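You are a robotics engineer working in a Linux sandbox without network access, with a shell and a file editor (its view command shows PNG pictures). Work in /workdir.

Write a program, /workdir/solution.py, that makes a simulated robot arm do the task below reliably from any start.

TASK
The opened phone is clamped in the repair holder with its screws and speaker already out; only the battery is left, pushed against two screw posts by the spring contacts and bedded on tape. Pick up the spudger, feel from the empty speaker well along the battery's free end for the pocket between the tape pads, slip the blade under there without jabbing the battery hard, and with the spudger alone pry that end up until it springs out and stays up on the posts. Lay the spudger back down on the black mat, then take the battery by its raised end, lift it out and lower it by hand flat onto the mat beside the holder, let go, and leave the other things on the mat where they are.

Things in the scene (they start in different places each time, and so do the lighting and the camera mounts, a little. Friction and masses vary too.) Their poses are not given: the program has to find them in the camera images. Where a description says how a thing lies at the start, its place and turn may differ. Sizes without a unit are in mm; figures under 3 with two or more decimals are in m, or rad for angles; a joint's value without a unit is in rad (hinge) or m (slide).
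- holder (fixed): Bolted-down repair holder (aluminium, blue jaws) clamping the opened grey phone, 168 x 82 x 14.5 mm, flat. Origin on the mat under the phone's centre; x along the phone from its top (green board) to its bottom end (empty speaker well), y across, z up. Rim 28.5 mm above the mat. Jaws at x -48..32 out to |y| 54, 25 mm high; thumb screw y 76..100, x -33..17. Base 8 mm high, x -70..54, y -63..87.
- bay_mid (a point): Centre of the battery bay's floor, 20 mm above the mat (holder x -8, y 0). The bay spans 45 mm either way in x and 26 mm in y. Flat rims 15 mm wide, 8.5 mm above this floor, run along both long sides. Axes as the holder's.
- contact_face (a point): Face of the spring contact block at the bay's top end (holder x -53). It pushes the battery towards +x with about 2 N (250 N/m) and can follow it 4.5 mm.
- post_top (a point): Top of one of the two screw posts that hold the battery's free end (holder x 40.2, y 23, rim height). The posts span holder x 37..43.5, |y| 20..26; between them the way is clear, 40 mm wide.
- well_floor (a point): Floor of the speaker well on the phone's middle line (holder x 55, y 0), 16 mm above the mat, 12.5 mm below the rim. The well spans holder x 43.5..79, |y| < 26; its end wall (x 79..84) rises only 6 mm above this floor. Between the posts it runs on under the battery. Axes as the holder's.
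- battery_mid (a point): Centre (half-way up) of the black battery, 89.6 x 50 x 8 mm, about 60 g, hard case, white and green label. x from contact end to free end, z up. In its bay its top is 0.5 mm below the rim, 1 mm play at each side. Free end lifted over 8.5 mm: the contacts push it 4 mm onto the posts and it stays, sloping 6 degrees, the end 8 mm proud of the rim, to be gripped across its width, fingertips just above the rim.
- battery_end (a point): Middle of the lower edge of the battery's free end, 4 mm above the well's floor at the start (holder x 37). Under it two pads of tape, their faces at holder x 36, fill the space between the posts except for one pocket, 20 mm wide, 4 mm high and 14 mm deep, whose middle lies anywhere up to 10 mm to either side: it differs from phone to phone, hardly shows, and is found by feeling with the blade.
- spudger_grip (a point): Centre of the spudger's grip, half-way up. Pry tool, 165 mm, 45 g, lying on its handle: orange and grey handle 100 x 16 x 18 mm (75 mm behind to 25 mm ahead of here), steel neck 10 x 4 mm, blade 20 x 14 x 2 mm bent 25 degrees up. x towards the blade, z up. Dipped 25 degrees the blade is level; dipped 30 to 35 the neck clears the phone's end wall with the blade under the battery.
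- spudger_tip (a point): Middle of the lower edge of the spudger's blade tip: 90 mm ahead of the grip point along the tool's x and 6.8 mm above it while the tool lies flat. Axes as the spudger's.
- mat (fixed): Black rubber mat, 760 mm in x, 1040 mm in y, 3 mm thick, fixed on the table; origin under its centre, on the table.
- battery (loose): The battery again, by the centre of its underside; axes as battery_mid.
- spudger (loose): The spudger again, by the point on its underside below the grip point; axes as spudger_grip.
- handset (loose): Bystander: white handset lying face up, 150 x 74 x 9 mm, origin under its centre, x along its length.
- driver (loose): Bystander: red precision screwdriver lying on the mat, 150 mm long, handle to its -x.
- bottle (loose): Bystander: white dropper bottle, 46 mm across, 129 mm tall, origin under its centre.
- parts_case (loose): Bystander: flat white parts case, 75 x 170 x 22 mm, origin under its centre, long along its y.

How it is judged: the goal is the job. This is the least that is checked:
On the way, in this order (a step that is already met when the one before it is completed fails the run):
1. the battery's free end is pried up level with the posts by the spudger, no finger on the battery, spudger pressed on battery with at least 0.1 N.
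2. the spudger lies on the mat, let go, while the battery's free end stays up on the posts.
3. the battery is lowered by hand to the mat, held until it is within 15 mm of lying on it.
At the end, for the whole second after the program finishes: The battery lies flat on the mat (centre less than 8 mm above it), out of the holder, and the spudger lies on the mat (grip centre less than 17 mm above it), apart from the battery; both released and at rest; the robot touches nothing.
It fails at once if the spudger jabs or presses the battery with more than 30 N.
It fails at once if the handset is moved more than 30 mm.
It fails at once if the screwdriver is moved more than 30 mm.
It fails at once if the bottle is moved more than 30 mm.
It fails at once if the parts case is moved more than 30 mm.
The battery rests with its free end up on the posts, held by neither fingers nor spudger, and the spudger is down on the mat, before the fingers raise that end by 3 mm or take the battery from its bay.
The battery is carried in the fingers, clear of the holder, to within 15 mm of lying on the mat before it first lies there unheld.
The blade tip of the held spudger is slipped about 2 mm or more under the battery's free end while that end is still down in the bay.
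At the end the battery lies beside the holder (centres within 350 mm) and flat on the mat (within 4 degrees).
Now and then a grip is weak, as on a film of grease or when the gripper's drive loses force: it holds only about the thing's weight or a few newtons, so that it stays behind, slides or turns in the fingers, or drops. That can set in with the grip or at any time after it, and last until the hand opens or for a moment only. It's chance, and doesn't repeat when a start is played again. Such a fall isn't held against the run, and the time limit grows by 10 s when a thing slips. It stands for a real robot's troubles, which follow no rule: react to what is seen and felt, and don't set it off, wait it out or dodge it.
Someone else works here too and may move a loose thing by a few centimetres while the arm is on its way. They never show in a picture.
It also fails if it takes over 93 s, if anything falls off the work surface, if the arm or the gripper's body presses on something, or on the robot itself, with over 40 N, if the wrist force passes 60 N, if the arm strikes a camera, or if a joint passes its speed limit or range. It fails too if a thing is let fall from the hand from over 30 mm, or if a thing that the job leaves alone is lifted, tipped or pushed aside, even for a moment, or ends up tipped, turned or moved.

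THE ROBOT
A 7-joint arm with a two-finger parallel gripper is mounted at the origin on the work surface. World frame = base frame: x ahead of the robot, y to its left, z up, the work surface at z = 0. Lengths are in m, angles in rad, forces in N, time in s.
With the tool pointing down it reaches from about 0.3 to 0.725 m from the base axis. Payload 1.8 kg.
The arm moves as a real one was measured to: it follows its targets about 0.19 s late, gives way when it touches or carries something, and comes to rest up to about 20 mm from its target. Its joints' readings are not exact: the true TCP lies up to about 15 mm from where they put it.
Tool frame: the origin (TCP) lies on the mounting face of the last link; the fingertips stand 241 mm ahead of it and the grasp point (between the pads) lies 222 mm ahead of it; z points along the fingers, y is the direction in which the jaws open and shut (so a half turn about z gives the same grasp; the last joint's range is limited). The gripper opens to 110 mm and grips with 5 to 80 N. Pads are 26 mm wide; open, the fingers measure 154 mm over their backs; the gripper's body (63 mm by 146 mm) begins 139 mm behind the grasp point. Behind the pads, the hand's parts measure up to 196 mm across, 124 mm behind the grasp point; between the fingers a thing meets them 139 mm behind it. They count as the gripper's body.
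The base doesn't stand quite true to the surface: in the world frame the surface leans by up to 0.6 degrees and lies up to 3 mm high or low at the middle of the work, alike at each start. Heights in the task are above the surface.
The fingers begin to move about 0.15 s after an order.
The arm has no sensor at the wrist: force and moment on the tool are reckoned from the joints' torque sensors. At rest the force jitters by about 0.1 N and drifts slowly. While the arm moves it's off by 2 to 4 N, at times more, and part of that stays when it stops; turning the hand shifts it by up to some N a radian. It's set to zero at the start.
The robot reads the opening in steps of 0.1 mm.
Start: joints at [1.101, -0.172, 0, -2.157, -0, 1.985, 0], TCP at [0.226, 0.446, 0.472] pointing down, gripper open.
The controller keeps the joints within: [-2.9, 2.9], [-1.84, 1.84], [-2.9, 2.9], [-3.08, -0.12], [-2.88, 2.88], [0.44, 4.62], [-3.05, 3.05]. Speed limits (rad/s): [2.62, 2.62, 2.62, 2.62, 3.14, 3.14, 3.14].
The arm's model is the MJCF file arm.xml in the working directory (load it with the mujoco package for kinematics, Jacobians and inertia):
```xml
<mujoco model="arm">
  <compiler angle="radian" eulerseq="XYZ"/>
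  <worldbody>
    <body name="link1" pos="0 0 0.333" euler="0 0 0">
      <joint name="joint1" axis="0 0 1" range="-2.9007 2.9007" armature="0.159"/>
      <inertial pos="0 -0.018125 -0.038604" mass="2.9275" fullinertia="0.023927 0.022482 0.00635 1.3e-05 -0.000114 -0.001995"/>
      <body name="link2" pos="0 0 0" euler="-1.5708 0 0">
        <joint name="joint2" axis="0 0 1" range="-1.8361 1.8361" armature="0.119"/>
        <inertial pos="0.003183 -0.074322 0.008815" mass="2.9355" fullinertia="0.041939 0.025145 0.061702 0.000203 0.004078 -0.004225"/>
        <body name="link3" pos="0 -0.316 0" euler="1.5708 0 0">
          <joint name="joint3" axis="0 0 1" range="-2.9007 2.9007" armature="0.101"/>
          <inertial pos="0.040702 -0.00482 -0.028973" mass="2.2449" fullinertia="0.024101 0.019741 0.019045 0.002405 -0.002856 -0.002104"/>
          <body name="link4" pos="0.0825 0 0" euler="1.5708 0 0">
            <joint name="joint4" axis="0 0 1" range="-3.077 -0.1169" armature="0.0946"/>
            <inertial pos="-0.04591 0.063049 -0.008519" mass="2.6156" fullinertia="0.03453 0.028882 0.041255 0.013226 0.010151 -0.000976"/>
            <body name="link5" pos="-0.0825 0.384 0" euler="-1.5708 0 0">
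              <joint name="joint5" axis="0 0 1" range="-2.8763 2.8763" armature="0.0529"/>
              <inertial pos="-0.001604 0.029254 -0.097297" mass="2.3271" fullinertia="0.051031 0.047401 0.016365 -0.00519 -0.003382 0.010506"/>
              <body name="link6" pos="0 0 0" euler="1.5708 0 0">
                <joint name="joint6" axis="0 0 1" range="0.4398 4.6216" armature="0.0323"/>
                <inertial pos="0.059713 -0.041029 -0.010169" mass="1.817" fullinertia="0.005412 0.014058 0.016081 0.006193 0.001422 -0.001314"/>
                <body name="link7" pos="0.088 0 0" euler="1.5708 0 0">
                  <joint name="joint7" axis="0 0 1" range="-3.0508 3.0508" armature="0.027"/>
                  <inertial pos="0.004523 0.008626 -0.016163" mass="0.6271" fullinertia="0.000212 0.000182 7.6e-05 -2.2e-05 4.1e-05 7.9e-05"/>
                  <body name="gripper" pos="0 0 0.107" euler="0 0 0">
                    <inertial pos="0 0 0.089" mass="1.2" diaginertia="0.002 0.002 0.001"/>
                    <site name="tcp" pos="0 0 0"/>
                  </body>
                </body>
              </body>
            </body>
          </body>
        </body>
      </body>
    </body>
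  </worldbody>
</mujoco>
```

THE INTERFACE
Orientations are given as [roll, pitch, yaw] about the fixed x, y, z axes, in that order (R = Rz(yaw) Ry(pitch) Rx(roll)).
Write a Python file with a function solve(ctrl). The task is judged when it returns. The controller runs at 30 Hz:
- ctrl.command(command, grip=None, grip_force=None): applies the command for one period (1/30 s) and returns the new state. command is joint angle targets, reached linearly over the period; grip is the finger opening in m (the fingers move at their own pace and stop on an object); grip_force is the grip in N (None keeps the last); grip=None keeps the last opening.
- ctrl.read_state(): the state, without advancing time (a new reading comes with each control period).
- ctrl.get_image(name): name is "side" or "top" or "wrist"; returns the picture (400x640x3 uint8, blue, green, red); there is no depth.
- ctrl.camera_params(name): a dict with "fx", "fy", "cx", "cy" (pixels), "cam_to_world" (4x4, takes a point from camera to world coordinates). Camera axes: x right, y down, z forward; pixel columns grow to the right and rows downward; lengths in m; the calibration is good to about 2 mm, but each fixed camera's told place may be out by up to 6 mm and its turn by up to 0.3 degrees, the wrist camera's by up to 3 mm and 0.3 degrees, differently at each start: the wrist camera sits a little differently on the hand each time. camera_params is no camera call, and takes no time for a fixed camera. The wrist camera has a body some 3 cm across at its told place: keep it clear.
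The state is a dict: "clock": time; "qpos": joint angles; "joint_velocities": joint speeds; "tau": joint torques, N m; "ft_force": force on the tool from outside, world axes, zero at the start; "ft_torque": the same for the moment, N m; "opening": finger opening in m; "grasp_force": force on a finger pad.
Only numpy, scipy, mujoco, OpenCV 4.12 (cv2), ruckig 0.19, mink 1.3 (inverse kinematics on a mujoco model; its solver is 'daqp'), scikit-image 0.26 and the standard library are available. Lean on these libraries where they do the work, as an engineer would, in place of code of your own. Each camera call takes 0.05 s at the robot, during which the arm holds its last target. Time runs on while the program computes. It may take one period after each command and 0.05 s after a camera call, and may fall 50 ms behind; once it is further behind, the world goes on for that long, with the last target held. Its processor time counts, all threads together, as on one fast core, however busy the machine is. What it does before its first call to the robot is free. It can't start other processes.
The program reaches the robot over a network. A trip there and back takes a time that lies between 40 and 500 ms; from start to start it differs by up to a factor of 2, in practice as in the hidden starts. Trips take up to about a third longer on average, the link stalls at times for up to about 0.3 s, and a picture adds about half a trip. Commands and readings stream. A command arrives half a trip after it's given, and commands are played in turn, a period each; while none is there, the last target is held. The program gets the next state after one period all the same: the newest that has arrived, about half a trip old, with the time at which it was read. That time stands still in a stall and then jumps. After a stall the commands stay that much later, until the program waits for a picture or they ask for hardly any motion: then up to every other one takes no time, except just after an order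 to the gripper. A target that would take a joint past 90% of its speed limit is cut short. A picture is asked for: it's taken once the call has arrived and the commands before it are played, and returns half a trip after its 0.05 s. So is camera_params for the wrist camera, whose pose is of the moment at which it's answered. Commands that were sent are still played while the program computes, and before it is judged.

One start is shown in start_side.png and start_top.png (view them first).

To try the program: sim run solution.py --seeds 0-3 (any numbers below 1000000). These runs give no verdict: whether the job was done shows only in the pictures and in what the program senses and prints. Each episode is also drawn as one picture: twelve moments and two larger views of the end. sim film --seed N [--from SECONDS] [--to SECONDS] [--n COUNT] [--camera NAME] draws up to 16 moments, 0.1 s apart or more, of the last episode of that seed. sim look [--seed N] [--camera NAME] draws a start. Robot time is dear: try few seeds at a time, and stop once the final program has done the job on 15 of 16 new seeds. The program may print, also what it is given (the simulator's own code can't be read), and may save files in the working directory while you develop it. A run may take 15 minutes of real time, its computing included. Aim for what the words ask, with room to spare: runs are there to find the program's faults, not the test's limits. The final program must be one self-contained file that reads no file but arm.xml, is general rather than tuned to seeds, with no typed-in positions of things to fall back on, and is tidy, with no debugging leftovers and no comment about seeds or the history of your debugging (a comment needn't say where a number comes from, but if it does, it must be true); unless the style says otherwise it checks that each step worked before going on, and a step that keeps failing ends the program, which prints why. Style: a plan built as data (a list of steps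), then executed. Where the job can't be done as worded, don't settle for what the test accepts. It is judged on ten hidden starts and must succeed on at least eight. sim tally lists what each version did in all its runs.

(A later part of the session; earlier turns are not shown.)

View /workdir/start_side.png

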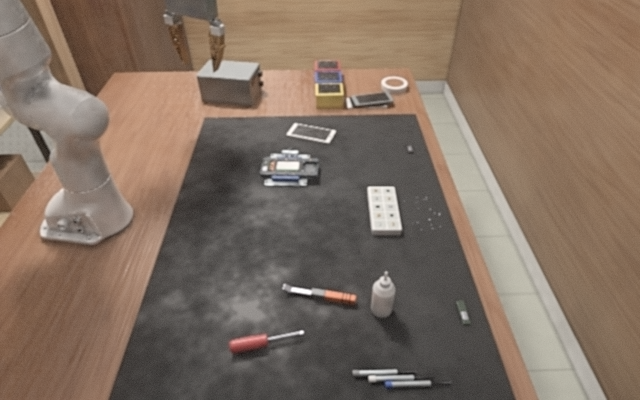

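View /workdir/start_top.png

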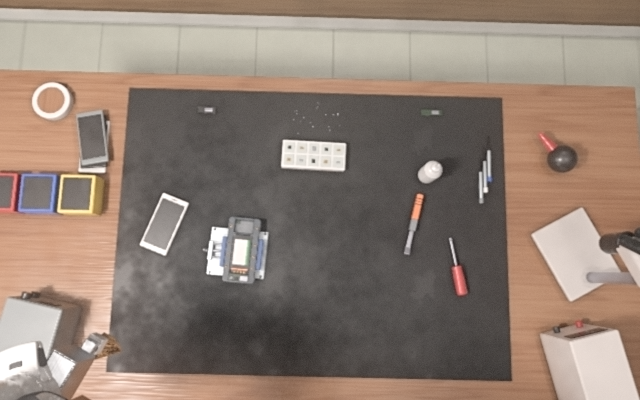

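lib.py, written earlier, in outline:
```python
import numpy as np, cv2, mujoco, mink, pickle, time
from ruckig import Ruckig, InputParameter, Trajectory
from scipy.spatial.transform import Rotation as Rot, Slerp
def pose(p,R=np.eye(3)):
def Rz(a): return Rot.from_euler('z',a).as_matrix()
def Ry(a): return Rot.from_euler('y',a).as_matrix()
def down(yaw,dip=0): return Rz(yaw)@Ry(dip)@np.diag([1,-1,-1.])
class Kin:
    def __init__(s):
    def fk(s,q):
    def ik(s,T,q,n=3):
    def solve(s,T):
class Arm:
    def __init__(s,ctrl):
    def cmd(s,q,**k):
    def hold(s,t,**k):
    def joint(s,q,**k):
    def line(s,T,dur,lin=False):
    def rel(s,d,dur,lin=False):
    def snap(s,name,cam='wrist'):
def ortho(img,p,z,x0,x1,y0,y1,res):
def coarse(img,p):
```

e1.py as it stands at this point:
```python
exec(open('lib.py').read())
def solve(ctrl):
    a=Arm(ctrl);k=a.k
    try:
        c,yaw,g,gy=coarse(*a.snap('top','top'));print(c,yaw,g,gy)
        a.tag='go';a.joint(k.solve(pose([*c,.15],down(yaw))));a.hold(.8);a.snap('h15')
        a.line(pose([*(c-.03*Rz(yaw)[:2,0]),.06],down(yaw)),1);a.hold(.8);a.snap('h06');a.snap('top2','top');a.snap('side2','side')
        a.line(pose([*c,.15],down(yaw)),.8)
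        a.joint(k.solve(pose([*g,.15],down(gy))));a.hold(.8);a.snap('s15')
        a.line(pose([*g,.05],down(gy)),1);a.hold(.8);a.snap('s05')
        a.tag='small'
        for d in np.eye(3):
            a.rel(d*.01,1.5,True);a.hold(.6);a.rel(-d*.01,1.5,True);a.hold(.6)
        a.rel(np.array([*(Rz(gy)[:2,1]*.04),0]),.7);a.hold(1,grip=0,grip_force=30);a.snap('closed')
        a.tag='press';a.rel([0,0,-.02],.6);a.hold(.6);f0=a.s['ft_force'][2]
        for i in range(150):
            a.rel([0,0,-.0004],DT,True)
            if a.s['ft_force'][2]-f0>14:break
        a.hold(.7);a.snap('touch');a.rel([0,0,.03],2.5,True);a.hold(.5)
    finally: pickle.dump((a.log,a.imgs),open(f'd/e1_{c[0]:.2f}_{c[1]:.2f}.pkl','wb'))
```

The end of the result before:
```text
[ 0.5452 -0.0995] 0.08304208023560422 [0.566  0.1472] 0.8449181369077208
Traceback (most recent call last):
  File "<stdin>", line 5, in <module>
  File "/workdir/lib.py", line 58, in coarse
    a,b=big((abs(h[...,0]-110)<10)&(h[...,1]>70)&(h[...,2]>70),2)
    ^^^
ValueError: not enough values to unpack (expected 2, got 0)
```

```bash
cd /workdir; python - <<'E'
from lib import *
import glob
O=[]
for f in sorted(glob.glob('d/s0*')):
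    o=ortho(*pickle.load(open(f,'rb'))['top'],.022,.25,.8,-.42,.42,.002).astype(int)
    b=o[...,0]-o[...,2];i=np.unravel_index(b.argmax(),b.shape);print(o[i],cv2.cvtColor(o.astype('u1'),cv2.COLOR_BGR2HSV)[i])
    O.append(np.clip(b*4,0,255))
cv2.imwrite('m.png',np.hstack(O).astype('u1'))
E
```

View /workdir/m.png

```text
[163 126 110] [111  83 163]
[158 126 115] [112  69 158]
[174 139 123] [111  75 174]
[186 145 128] [111  80 186]
```

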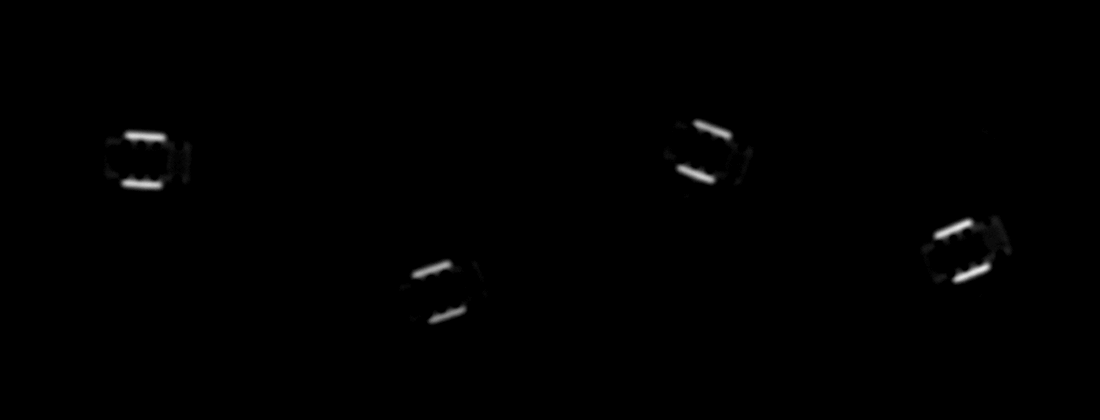

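```bash
cd /workdir; sed -i 's/a,b=big(.*/bl=o[...,0].astype(int)-o[...,2];a,b=big(bl>.45*bl.max(),2)/' lib.py
python - <<'E'
from lib import *
import glob
k=Kin()
for f in sorted(glob.glob('d/s0*')):
    c,yaw,g,gy=coarse(*pickle.load(open(f,'rb'))['top']);print(c,yaw,g,gy)
for y in (2.5,2.9,3.14,-3.,-2.7):
  for dip in (0,.55):
    T=pose([.6,0,.05],down(y,dip));t=time.time();q=k.solve(T);print(y,dip,q,abs(k.fk(q)-T).max(),time.time()-t)
E
```

```text
[ 0.5443 -0.0997] 0.06672181454352333 [0.566  0.1472] 0.8449181369077208
[0.5862 0.1609] -0.32787153566096405 [ 0.5375 -0.1192] 1.8642644231578398
[ 0.5659 -0.1141] 0.36472669665856516 [0.4037 0.1665] -0.325291988534988
[0.5323 0.0779] -0.4028965296272584 [ 0.5546 -0.1677] 0.7558323092653465
2.5 0 [ 0.      0.3245 -0.     -2.0166 -0.      2.3411 -2.5   ] 1.9677514058629603e-10 0.003911495208740234
2.5 0.55 [ 0.1552  0.1713 -0.0833 -2.3852 -1.1576  2.7724 -1.367 ] 5.280803572205173e-11 0.002410411834716797
2.9 0 [-0.2997  0.3405  0.3133 -2.0147 -0.143   2.3347 -2.804 ] 5.3847182174496654e-11 0.0024261474609375
2.9 0.55 [-0.4783  0.1806  0.3819 -2.4178 -1.5188  3.0114 -1.5391] 1.3954881694644428e-10 0.0024955272674560547
3.14 0 [-0.5355  0.3808  0.563  -2.0097 -0.2736  2.3172 -2.9572] 4.452874703384851e-11 0.0026025772094726562
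3.14 0.55 [ 0.076   0.1617 -0.1131 -2.6219 -0.1735  3.3354 -2.9908] 5.697907166689136e-06 0.0029027462005615234
-3.0 0 [ 0.4004  0.354  -0.4193 -2.013   0.1956  2.329   2.8689] 1.3826470089064206e-10 0.0025510787963867188
-3.0 0.55 [ 0.4348  0.1887 -0.2917 -2.4099  1.5665  3.0989  1.6088] 2.135096750510712e-07 0.002666950225830078
-2.7 0 [ 0.0929  0.326  -0.0969 -2.0164  0.0432  2.3405  2.671 ] 2.1970830012756848e-11 0.002544879913330078
-2.7 0.55 [ 0.1725  0.1598 -0.1627 -2.4164  1.3478  2.8933  1.441 ] 1.0216388846018276e-10 0.0023632049560546875
```

```bash
cd /workdir; time sim run e1.py --seeds 1-2; ls d pics
```

```text
seed 1: ran (34.97 s)
  peaks (forces smoothed over 0.04 s; joint_speed as a share of its limit): {'wrist_N': 18.62, 'joint_speed': 0.66}
  printed:
    [ 0.5659 -0.1141] 0.36472669665856516 [0.4037 0.1665] -0.325291988534988
seed 2: ran (35.37 s)
  peaks (forces smoothed over 0.04 s; joint_speed as a share of its limit): {'wrist_N': 16.46, 'joint_speed': 0.65}; upsets: ['spudger was moved 19 mm at 6.7 s']
  printed:
    [0.5862 0.1609] -0.32787153566096405 [ 0.5375 -0.1192] 1.8642644231578398
seed 1 drawn, picture: /workdir/pics/film_6_1.png
seed 2 drawn, picture: /workdir/pics/film_6_2.png
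2 run
d:
e1_0.57_-0.11.pkl
e1_0.59_0.16.pkl
s0_1799217110643316054.pkl
s0_1799217110648882543.pkl
s0_1799217110729669249.pkl
s0_1799217111219802639.pkl

pics:
film_6_1.png
film_6_2.png
look_1.png
look_2.png
look_3.png
look_4.png
look_5.png
look_6.png
look_7.png

real	0m22.583s
user	0m0.021s
sys	0m0.008s
```

```bash
cd /workdir; python - <<'E'
from lib import *
import glob
R=[]
for f in sorted(glob.glob('d/e1*')):
    L,I=pickle.load(open(f,'rb'));R.append(np.vstack([i[1] for i in I if i[0] in('h15','h06','s05','touch')]))
cv2.imwrite('m.png',np.hstack(R))
I={i[0]:i[1] for i in I}
cv2.imwrite('m2.png',cv2.resize(I['h06'][20:260,180:520],None,fx=4,fy=4,interpolation=cv2.INTER_CUBIC))
E
python -c "import matplotlib"
```

View /workdir/m.png

View /workdir/m2.png

```text
Traceback (most recent call last):
  File "<string>", line 1, in <module>
    import matplotlib
ModuleNotFoundError: No module named 'matplotlib'
```

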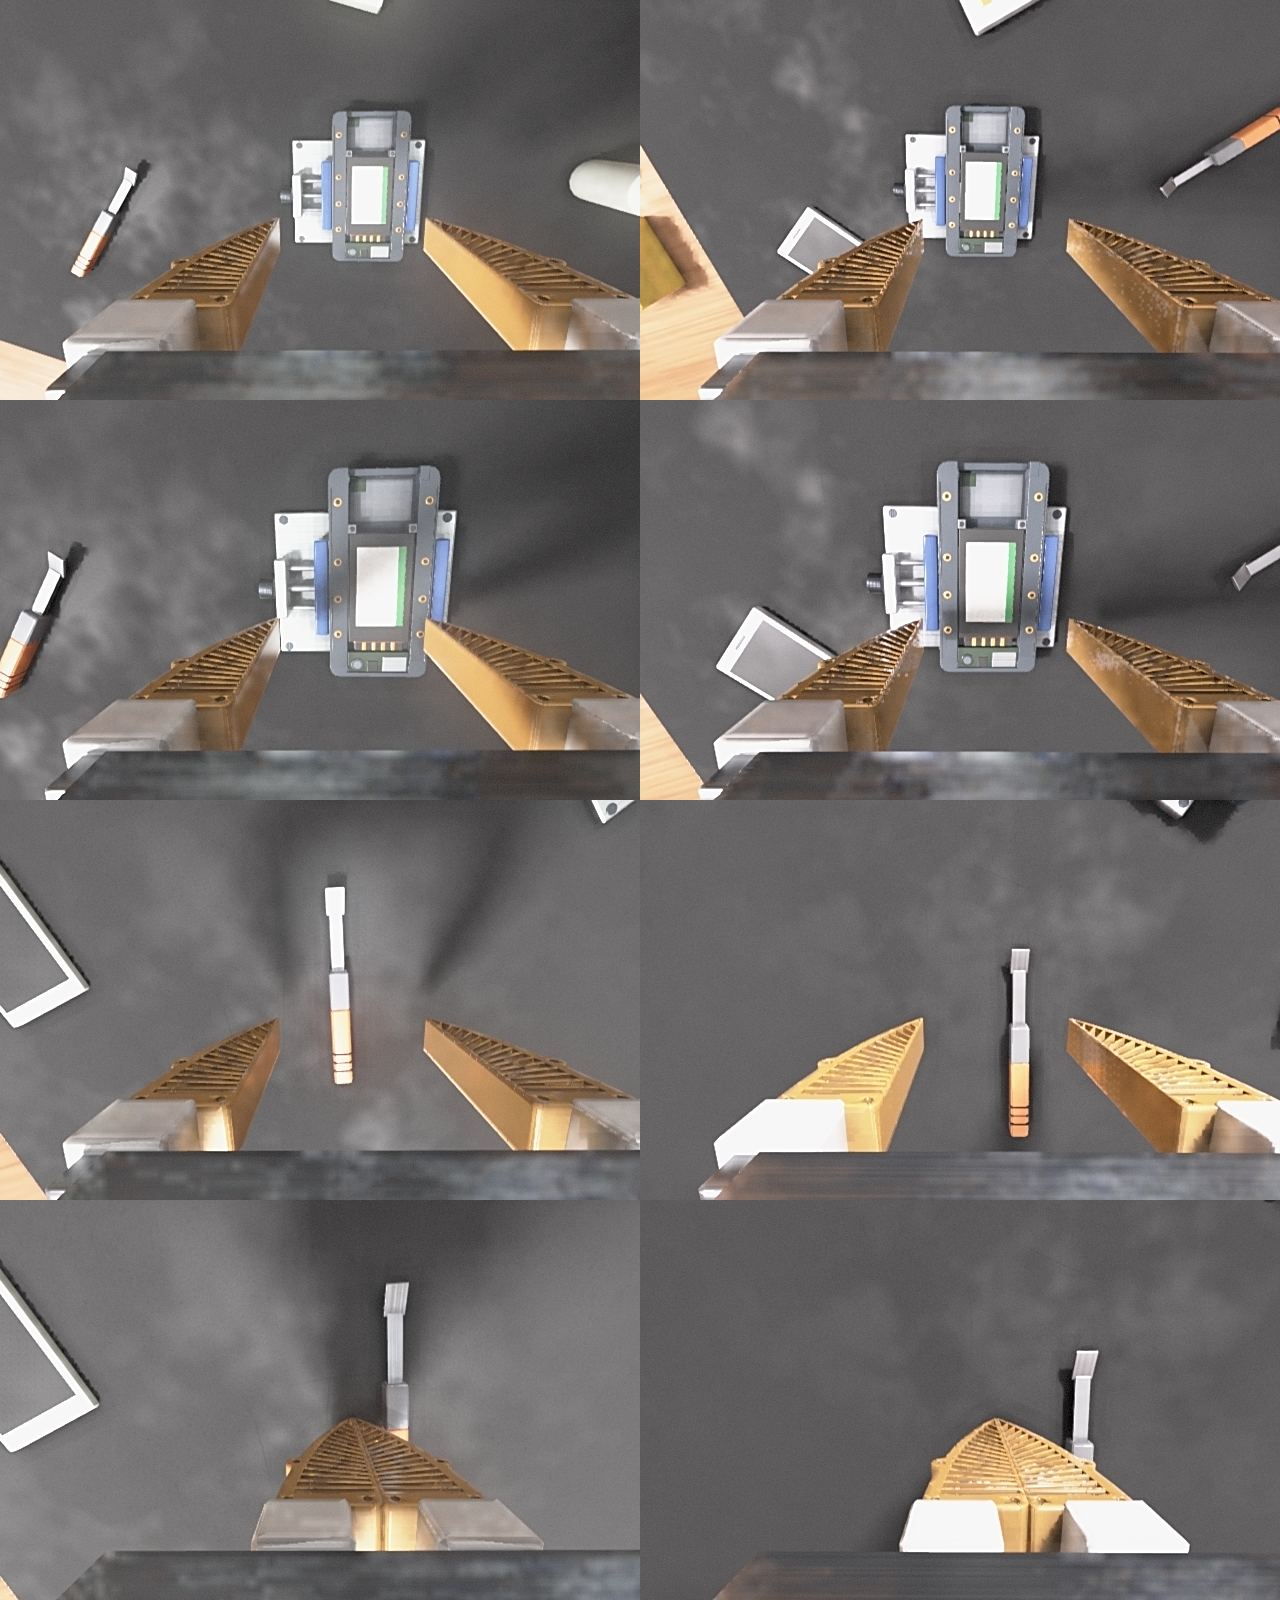

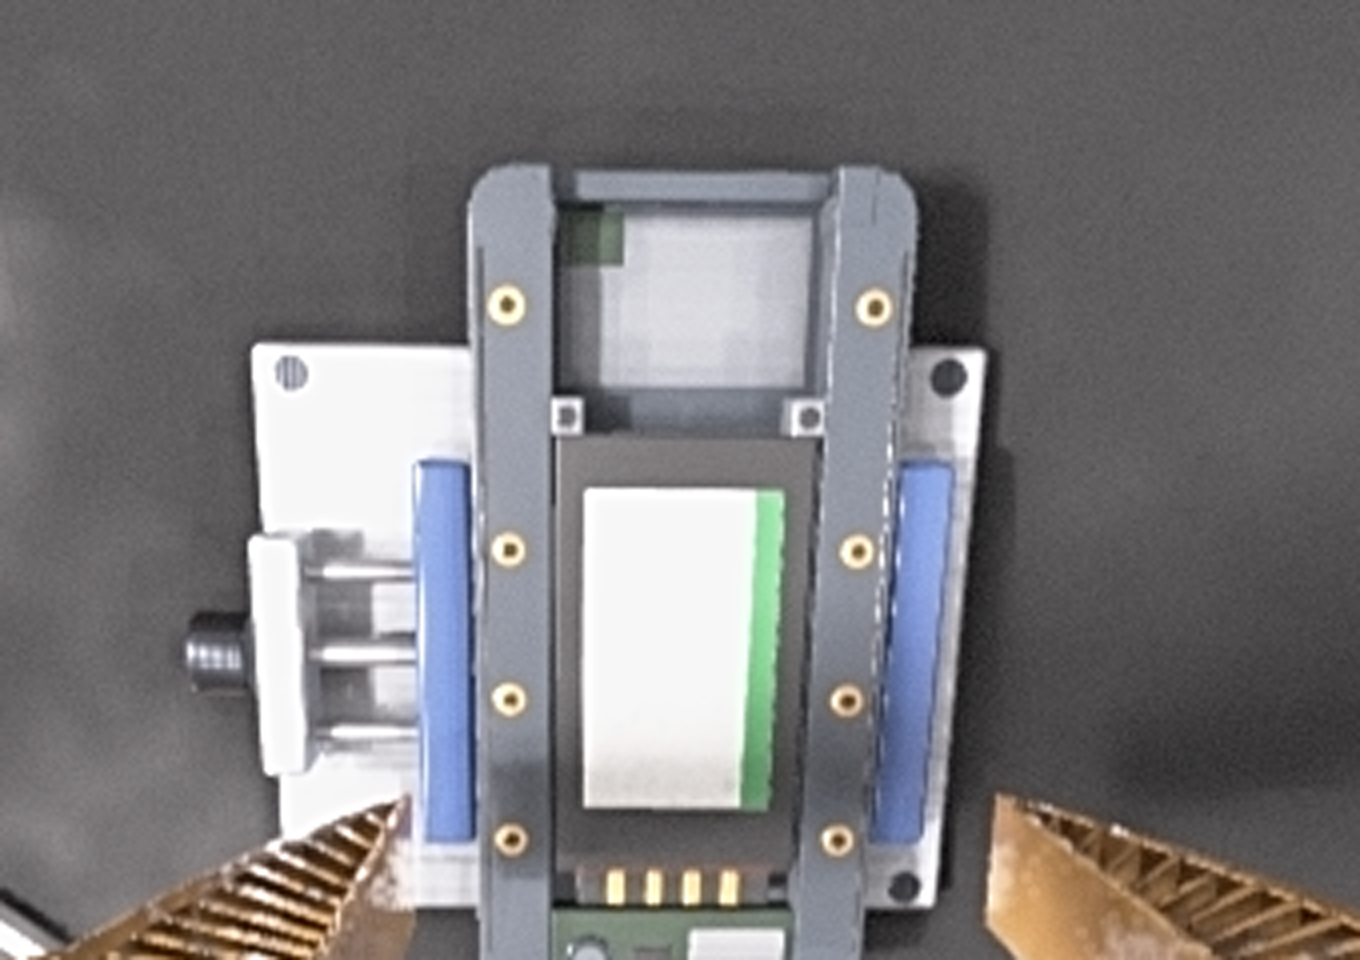

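```bash
cd /workdir; cat > plot.py <<'E'
import numpy as np,cv2
def plot(t,panels,fn='p.png',W=1500,H=220):
    out=[];C=[(0,0,220),(0,160,0),(220,0,0),(0,160,220),(200,0,200),(160,160,0),(0,0,0)]
    t=np.array(t)
    for name,Y in panels:
        Y=np.array(Y,float).reshape(len(t),-1);im=np.full((H,W,3),255,'u1');lo,hi=np.nanmin(Y),np.nanmax(Y)+1e-9
        X=lambda v:60+(v-t[0])/(t[-1]-t[0])*(W-70);V=lambda v:H-15-(v-lo)/(hi-lo)*(H-30)
        st=10**np.floor(np.log10((hi-lo)/3));st*=[1,2,5][int((hi-lo)/st>9)+int((hi-lo)/st>18)]
        for v in np.arange(np.ceil(lo/st)*st,hi,st): cv2.line(im,(60,int(V(v))),(W,int(V(v))),(225,)*3);cv2.putText(im,f'{v:.4g}',(2,int(V(v))+4),0,.4,(0,0,0))
        for v in np.arange(np.ceil(t[0]),t[-1],1 if t[-1]-t[0]<45 else 2): cv2.line(im,(int(X(v)),0),(int(X(v)),H),(225,)*3);cv2.putText(im,f'{v:.0f}',(int(X(v)),H-2),0,.4,(0,0,0))
        for j in range(Y.shape[1]): cv2.polylines(im,[np.c_[X(t),V(Y[:,j])].astype('i4')],False,C[j%7],1,cv2.LINE_AA)
        cv2.putText(im,name,(70,14),0,.5,(0,0,0));im[-1]=0;out.append(im)
    cv2.imwrite(fn,np.vstack(out))
E
python - <<'E'
from lib import *
from plot import plot
import glob
k=Kin()
for n,f in enumerate(sorted(glob.glob('d/e1*'))):
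    L,I=pickle.load(open(f,'rb'))
    t=np.array([l['clock'] for l in L]);P=np.array([k.fk(l['qpos'])[:3,3] for l in L])*1e3;C=np.array([k.fk(l['cmd'])[:3,3] for l in L])*1e3
    F=np.array([l['ft_force'] for l in L]);E=np.array([l['qpos']-l['cmd'] for l in L])
    i=[l['tag'] for l in L].index('small')-10
    plot(t[i:],[('pos',np.clip(np.c_[P[i:]-C[i],C[i:]-C[i]],-60,20)),('err',np.clip(P[i:]-C[i:],-15,15)),('F',F[i:]),('qerr',np.clip(E[i:]*1e3,-20,20)),('tq',[l['ft_torque'] for l in L[i:]])],f'p{n}.png',H=260)
    for nm,im,p,s in I:
        j=np.argmin(abs(t-s['clock']));print(nm,s['clock'],P[j],P[j]-C[j],E[j]*1e3,F[j])
    print(np.unique(np.diff(t).round(3),return_counts=True))
E
```

View /workdir/p0.png

View /workdir/p1.png

```text
top 0.1083 [224.8745 442.9019 226.958 ] [-0.0829 -0.0627 -0.0113] [ 0.0919 -0.094  -0.0002 -0.0904 -0.0003 -0.1848  0.1844] [-0.0828  0.0143 -0.0361]
h15 2.75 [ 555.188  -112.0657  143.8953] [-10.6203   2.0217  -5.8113] [  2.8697  -6.5982  -2.9802 -20.0508   0.0012  -6.364   11.1791] [-3.2925 -0.2243 -1.5647]
h06 4.75 [ 532.5266 -120.892    54.8192] [-5.3464  3.8614 -5.1808] [  1.2198  10.9035   4.205    5.7067  -3.1563 -18.1143  21.442 ] [-2.6243  1.126   0.2718]
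top2 4.8833 [ 532.5272 -120.8964   54.8191] [-5.4878  3.8027 -5.6366] [  1.1187  11.3729   4.1461   4.9736  -3.1294 -16.907   21.2689] [-2.6483  1.0564  0.555 ]
side2 5.025 [ 532.5272 -120.8964   54.8191] [-5.4878  3.8027 -5.6366] [  1.1187  11.3729   4.1461   4.9736  -3.1294 -16.907   21.2689] [-2.6483  1.0564  0.555 ]
s15 8.0167 [399.547  164.0983 144.0944] [-4.1388 -2.4049 -5.5797] [ -7.6526  21.9803   7.2173  12.9491   0.0074 -20.8694 -12.9448] [-4.7243  1.7816  0.9963]
s05 10.0083 [396.4917 163.1286  45.3996] [-7.4163 -3.3746 -4.6004] [ -7.5565   7.1398   7.3195  -0.1917   0.0338 -17.1565 -12.5737] [-4.1672  1.713   1.6166]
closed 24.5167 [409.4541 197.1938  45.8021] [-7.015  -7.2117 -4.0196] [ -6.6876  -7.5663  -0.184  -19.5895  -1.2499   0.5685 -16.072 ] [-3.8298  1.1214  0.1929]
touch 30.6083 [410.1459 198.8608   2.2925] [-6.3233 -5.5447 19.8925] [ -7.2112 -59.5806   1.8375  -3.2723  10.2058 -75.3593 -20.1271] [-7.8647 -0.7168 18.2467]
(array([0.   , 0.017, 0.025, 0.033, 0.042, 0.067, 0.075, 0.15 , 0.217, 0.225, 0.242, 0.508]), array([  6,   1,  97, 750,  96,   1,   2,   1,   1,   2,   2,   1]))
top 0.1167 [224.874  442.9012 226.9581] [-0.0825 -0.066  -0.0126] [ 0.0907 -0.095  -0.0037 -0.0933  0.0014 -0.1893 -0.182 ] [-0.05   -0.0698 -0.1166]
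h15 2.425 [577.182  156.048  143.1568] [-8.9334 -4.8926 -6.5498] [ -3.9008  -4.8724  -0.0409 -20.2076   0.0204  -3.3067 -15.0183] [-1.857  -2.4941 -1.4763]
h06 4.4333 [552.5985 165.8925  54.4354] [-5.2076 -4.6775 -5.5646] [ -6.2584  11.1603  -0.1386   5.996    3.8195 -18.9361 -17.843 ] [-0.8492 -1.7947  2.6861]
top2 4.5667 [552.5974 165.8974  54.433 ] [-5.3526 -4.6237 -6.0228] [ -6.1487  11.5854  -0.0888   5.2528   3.794  -17.7683 -17.6614] [-0.5601 -1.7265  2.8459]
side2 4.7167 [552.5974 165.8974  54.433 ] [-5.3526 -4.6237 -6.0228] [ -6.1487  11.5854  -0.0888   5.2528   3.794  -17.7683 -17.6614] [-0.5601 -1.7265  2.8459]
s15 8.2833 [ 535.0838 -120.3012  141.9573] [-2.4046 -1.0654 -7.7167] [ -3.1237  28.0292   0.268   21.1232   0.0078 -21.1089  15.1033] [ 0.234  -0.3273 -1.0975]
s05 10.3167 [ 530.4713 -119.2516   44.2781] [-7.2393 -0.0157 -5.7219] [ -3.1736   9.5593   0.2372   2.0902   0.0148 -15.8703  14.9331] [-1.2507 -0.5811  1.5885]
closed 24.85 [ 497.0856 -128.3546   41.876 ] [-2.1129  2.4522 -7.9456] [  0.4073  28.1449   3.9228  20.7951  -2.6362 -19.6323  20.5806] [1.6773 0.0727 1.2876]
touch 30.9833 [ 493.8567 -127.772     3.7424] [-5.3418  3.0348 18.9424] [  1.2424 -46.412    2.576    1.9548  -6.714  -65.6008  22.8898] [-3.7655  0.9779 17.6903]
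(array([0.   , 0.008, 0.017, 0.025, 0.033, 0.042, 0.075, 0.092, 0.1  , 0.142, 0.15 , 0.158, 0.183, 0.242, 0.25 , 0.267, 0.467, 0.525]), array([ 17,   1,   3, 220, 489, 218,   1,   1,   1,   1,   1,   1,   1,   2,   1,   1,   1,   1]))
```

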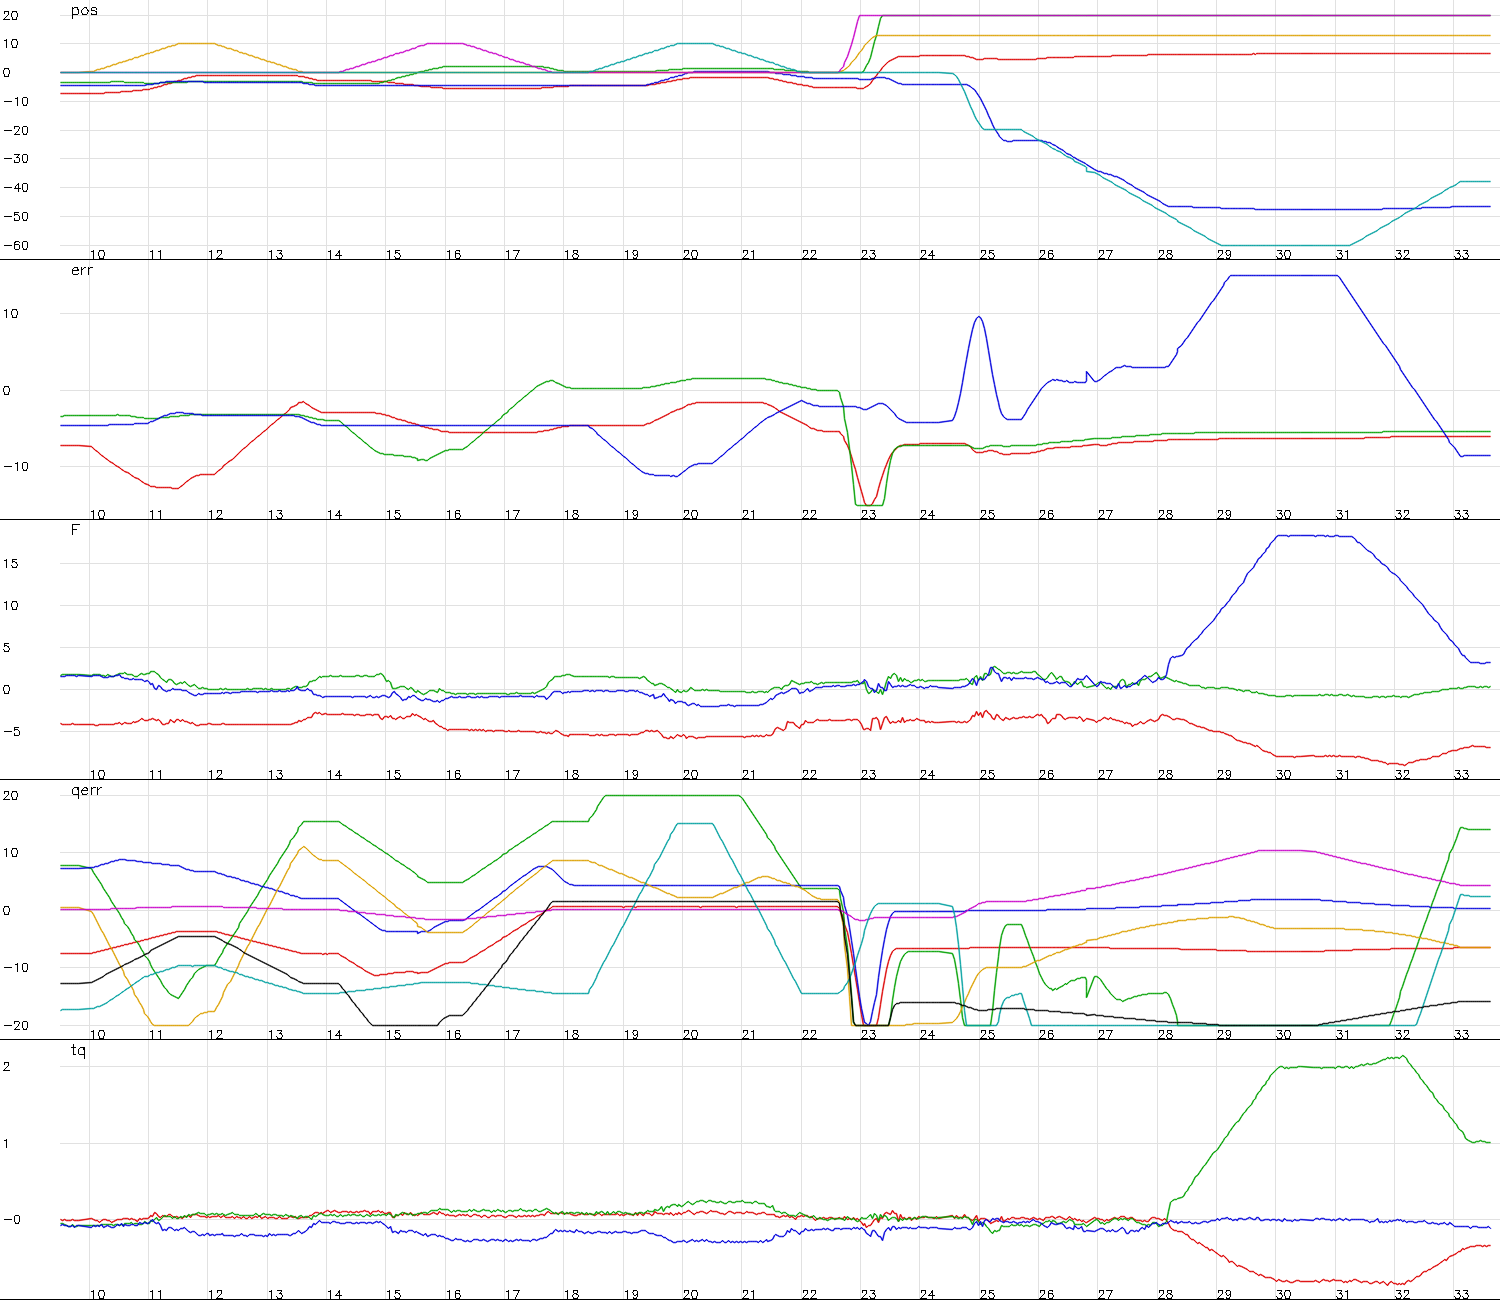

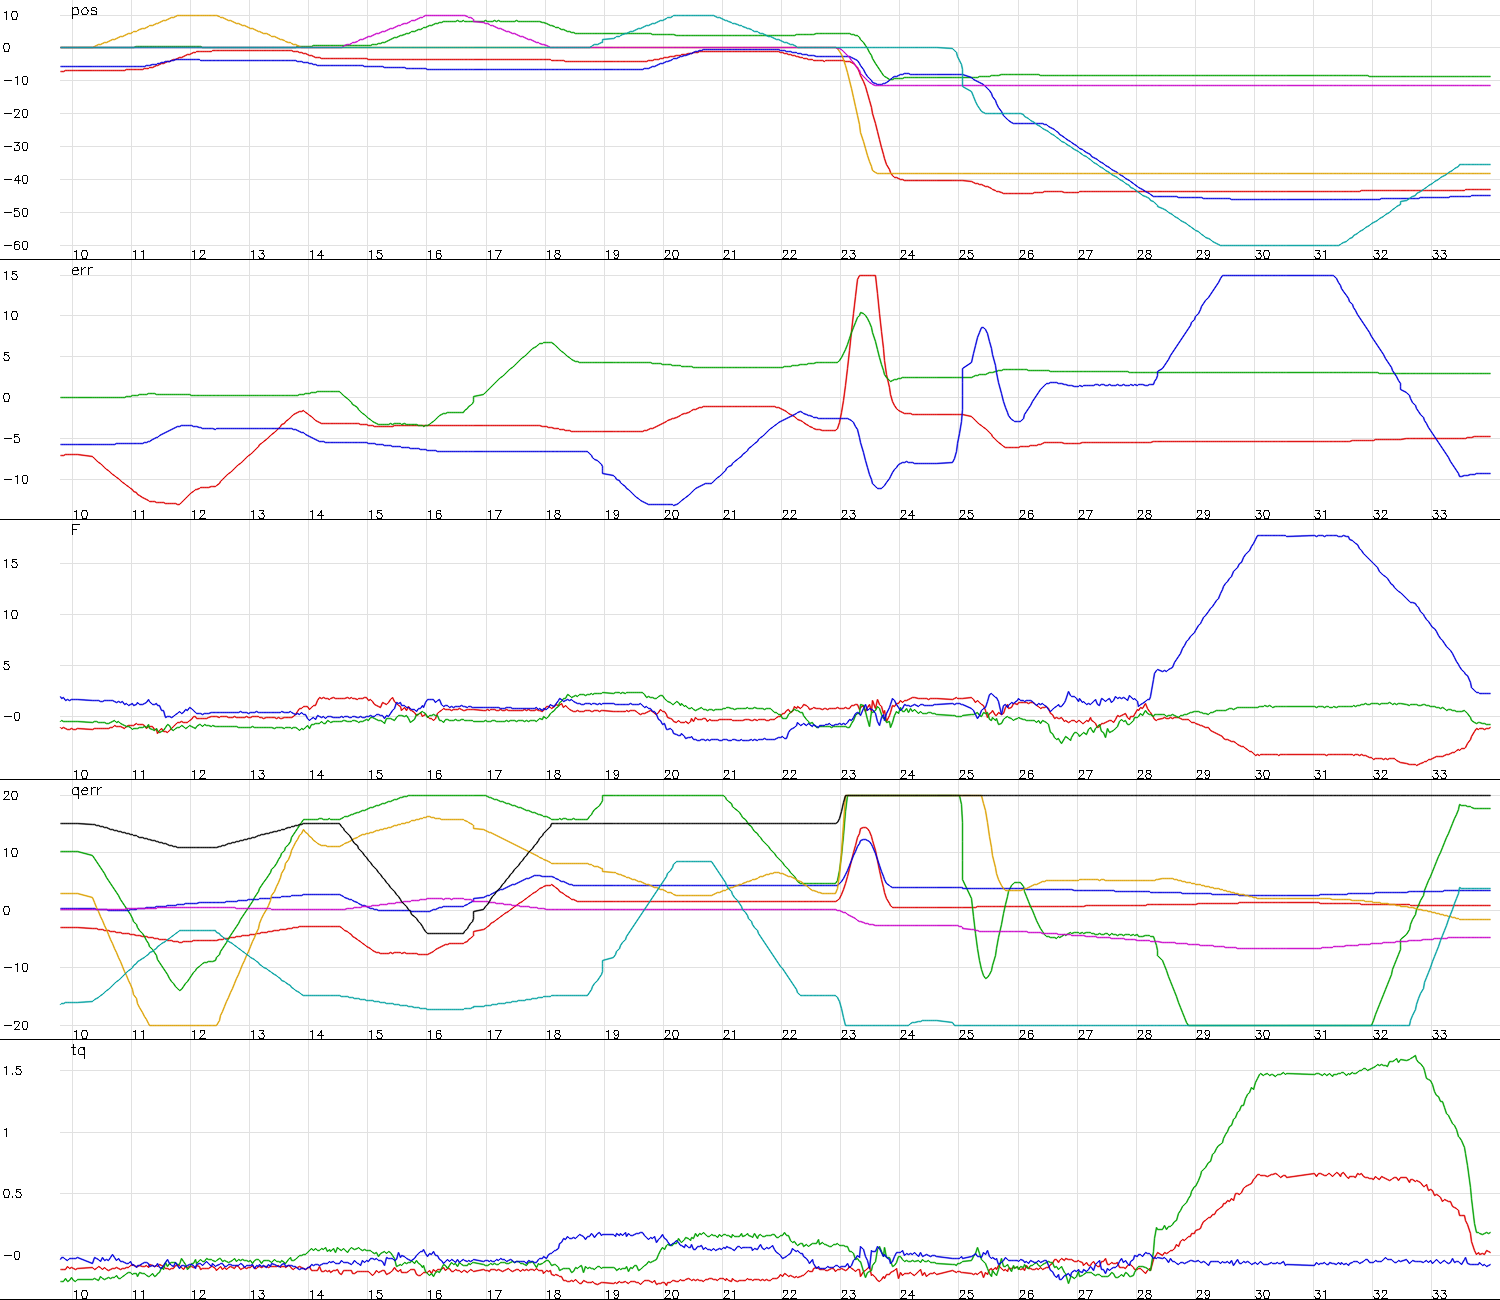

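```bash
cd /workdir; cat > ident.py <<'E'
from lib import *
import glob,sys
from scipy.optimize import least_squares
from scipy.signal import savgol_filter
k=Kin();m=k.m;d=mujoco.MjData(m)
def prep(f,lag):
    L,I=pickle.load(open(f,'rb'))
    t=np.array([l['clock'] for l in L]);Q=np.array([l['qpos'] for l in L]);V=np.array([l['joint_velocities'] for l in L]);C=np.array([l['cmd'] for l in L])
    F=np.array([np.r_[l['ft_force'],l['ft_torque']] for l in L])
    # local clock: offset between index and time
    off=t-np.arange(len(t))*DT
    from scipy.ndimage import median_filter,maximum_filter1d,minimum_filter1d
    mo=median_filter(off,15);ok=(maximum_filter1d(off,21)-minimum_filter1d(off,21))<.02
    idx=np.arange(len(t))+(off-mo)/DT-lag
    Cc=np.array([np.interp(idx,np.arange(len(t)),C[:,j]) for j in range(7)]).T
    A=savgol_filter(V,5,2,deriv=1,delta=DT,axis=0);J=[];N=[];G=[]
    for q,v,a in zip(Q,V,A):
        d.qpos[:]=q;d.qvel[:]=0;mujoco.mj_forward(m,d);g=d.qfrc_bias.copy();j=np.zeros((6,7));mujoco.mj_jacSite(m,d,j[:3],j[3:],0);J.append(j)
        r=np.zeros(7);mujoco.mj_mulM(m,d,r,a);N.append(r);G.append(g)
    ok&=np.array([l['tag']!='press' for l in L])|(F[:,2]<3)
    return [x[ok] for x in (Cc-Q,V,np.array(J),np.array(N),np.array(G))]
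for f in sorted(glob.glob('d/e1*')):
  for lag in (1,2,2.5,3,4):
    E,V,J,N,G=prep(f,lag)
    JT=lambda w,x:np.einsum('nij,ni->nj',J,w*np.einsum('nij,nj->ni',J,x))
    tau=JT(np.repeat([750,15],3),E)+E*[40,30,50,25,35,25,10]-JT(np.repeat([37,2],3),V)-V*[4,6,5,5,3,2,1]-N
    o=[]
    for j in range(7):
        mv=abs(V[:,j])>.01
        if mv.sum()<5: o.append([0,0,0,0]);continue
        X=np.c_[np.sign(V[mv,j]),np.ones(mv.sum()),V[mv,j]];c=np.linalg.lstsq(X,tau[mv,j],rcond=None)[0];o.append([*c,np.std(tau[mv,j]-X@c)])
    print(f,lag);print(np.array(o).T.round(2))
    if lag==2.5:
        from plot import plot
        plot(np.arange(len(V))*DT,[(f'j{j+1}',np.c_[np.clip(tau[:,j],-4,4),np.clip(V[:,j]*50,-1,1)]) for j in range(7)],H=190)
E
python ident.py
```

View /workdir/p.png

```text
d/e1_0.57_-0.11.pkl 1
[[  3.74   3.62   5.06   2.41   0.     0.43   0.19]
 [ -1.75  -2.98  -4.11   2.01   0.     0.9    0.32]
 [ 32.04   6.96 161.85  12.41   0.    -1.35   1.56]
 [  6.47   3.1   13.05   2.92   0.     0.31   0.75]]
d/e1_0.57_-0.11.pkl 2
[[  2.86   3.21   4.15   2.08   0.     0.45   0.25]
 [ -1.1   -3.01  -3.09   2.19   0.     0.86   0.17]
 [ 24.6    5.69 125.57  10.6    0.    -1.32   1.13]
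 [  4.49   2.48   9.98   2.25   0.     0.27   0.46]]
d/e1_0.57_-0.11.pkl 2.5
[[  2.5    3.     3.68   1.92   0.     0.47   0.28]
 [ -0.81  -3.02  -2.6    2.27   0.     0.83   0.1 ]
 [ 20.78   4.98 107.5    9.55   0.    -1.31   0.89]
 [  3.64   2.17   8.45   1.91   0.     0.25   0.33]]
d/e1_0.57_-0.11.pkl 3
[[ 2.14  2.8   3.21  1.76  0.    0.48  0.32]
 [-0.53 -3.04 -2.1   2.35  0.    0.81  0.03]
 [16.95  4.28 89.45  8.48  0.   -1.3   0.65]
 [ 2.81  1.86  6.91  1.59  0.    0.23  0.19]]
d/e1_0.57_-0.11.pkl 4
[[ 1.59  2.38  2.23  1.45  0.    0.52  0.4 ]
 [-0.07 -3.06 -1.13  2.49  0.    0.76 -0.09]
 [ 9.12  2.75 53.57  6.07  0.   -1.26  0.14]
 [ 1.5   1.28  3.84  0.98  0.    0.19  0.06]]
d/e1_0.59_0.16.pkl 1
[[  2.07   3.44   3.34   1.41   0.     0.51   0.28]
 [  0.4   -2.86  -6.03   1.92   0.     0.8    0.16]
 [ 34.21  13.61 200.44  15.77   0.    -1.61   3.89]
 [  5.7    3.2   11.56   3.07   0.     0.53   1.53]]
d/e1_0.59_0.16.pkl 2
[[  1.79   3.17   2.89   1.36   0.     0.5    0.17]
 [  0.6   -3.02  -4.8    2.09   0.     0.78   0.08]
 [ 27.22  10.68 163.73  12.88   0.    -1.47   3.19]
 [  3.91   2.55   9.1    2.45   0.     0.45   1.25]]
d/e1_0.59_0.16.pkl 2.5
[[  1.68   3.03   2.67   1.34   0.     0.49   0.13]
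 [  0.67  -3.09  -4.14   2.18   0.     0.77   0.03]
 [ 23.44   9.08 143.35  11.28   0.    -1.39   2.82]
 [  3.15   2.22   7.81   2.14   0.     0.4    1.15]]
d/e1_0.59_0.16.pkl 3
[[  1.59   2.89   2.46   1.32   0.     0.49   0.09]
 [  0.72  -3.17  -3.47   2.27   0.     0.75  -0.02]
 [ 19.6    7.44 122.69   9.67   0.    -1.32   2.45]
 [  2.45   1.9    6.5    1.83   0.     0.36   1.08]]
d/e1_0.59_0.16.pkl 4
[[ 1.46  2.62  2.02  1.3   0.    0.48  0.02]
 [ 0.76 -3.31 -2.04  2.45  0.    0.73 -0.14]
 [11.42  3.92 77.89  6.21  0.   -1.16  1.66]
 [ 1.47  1.27  3.8   1.23  0.    0.28  1.05]]
```

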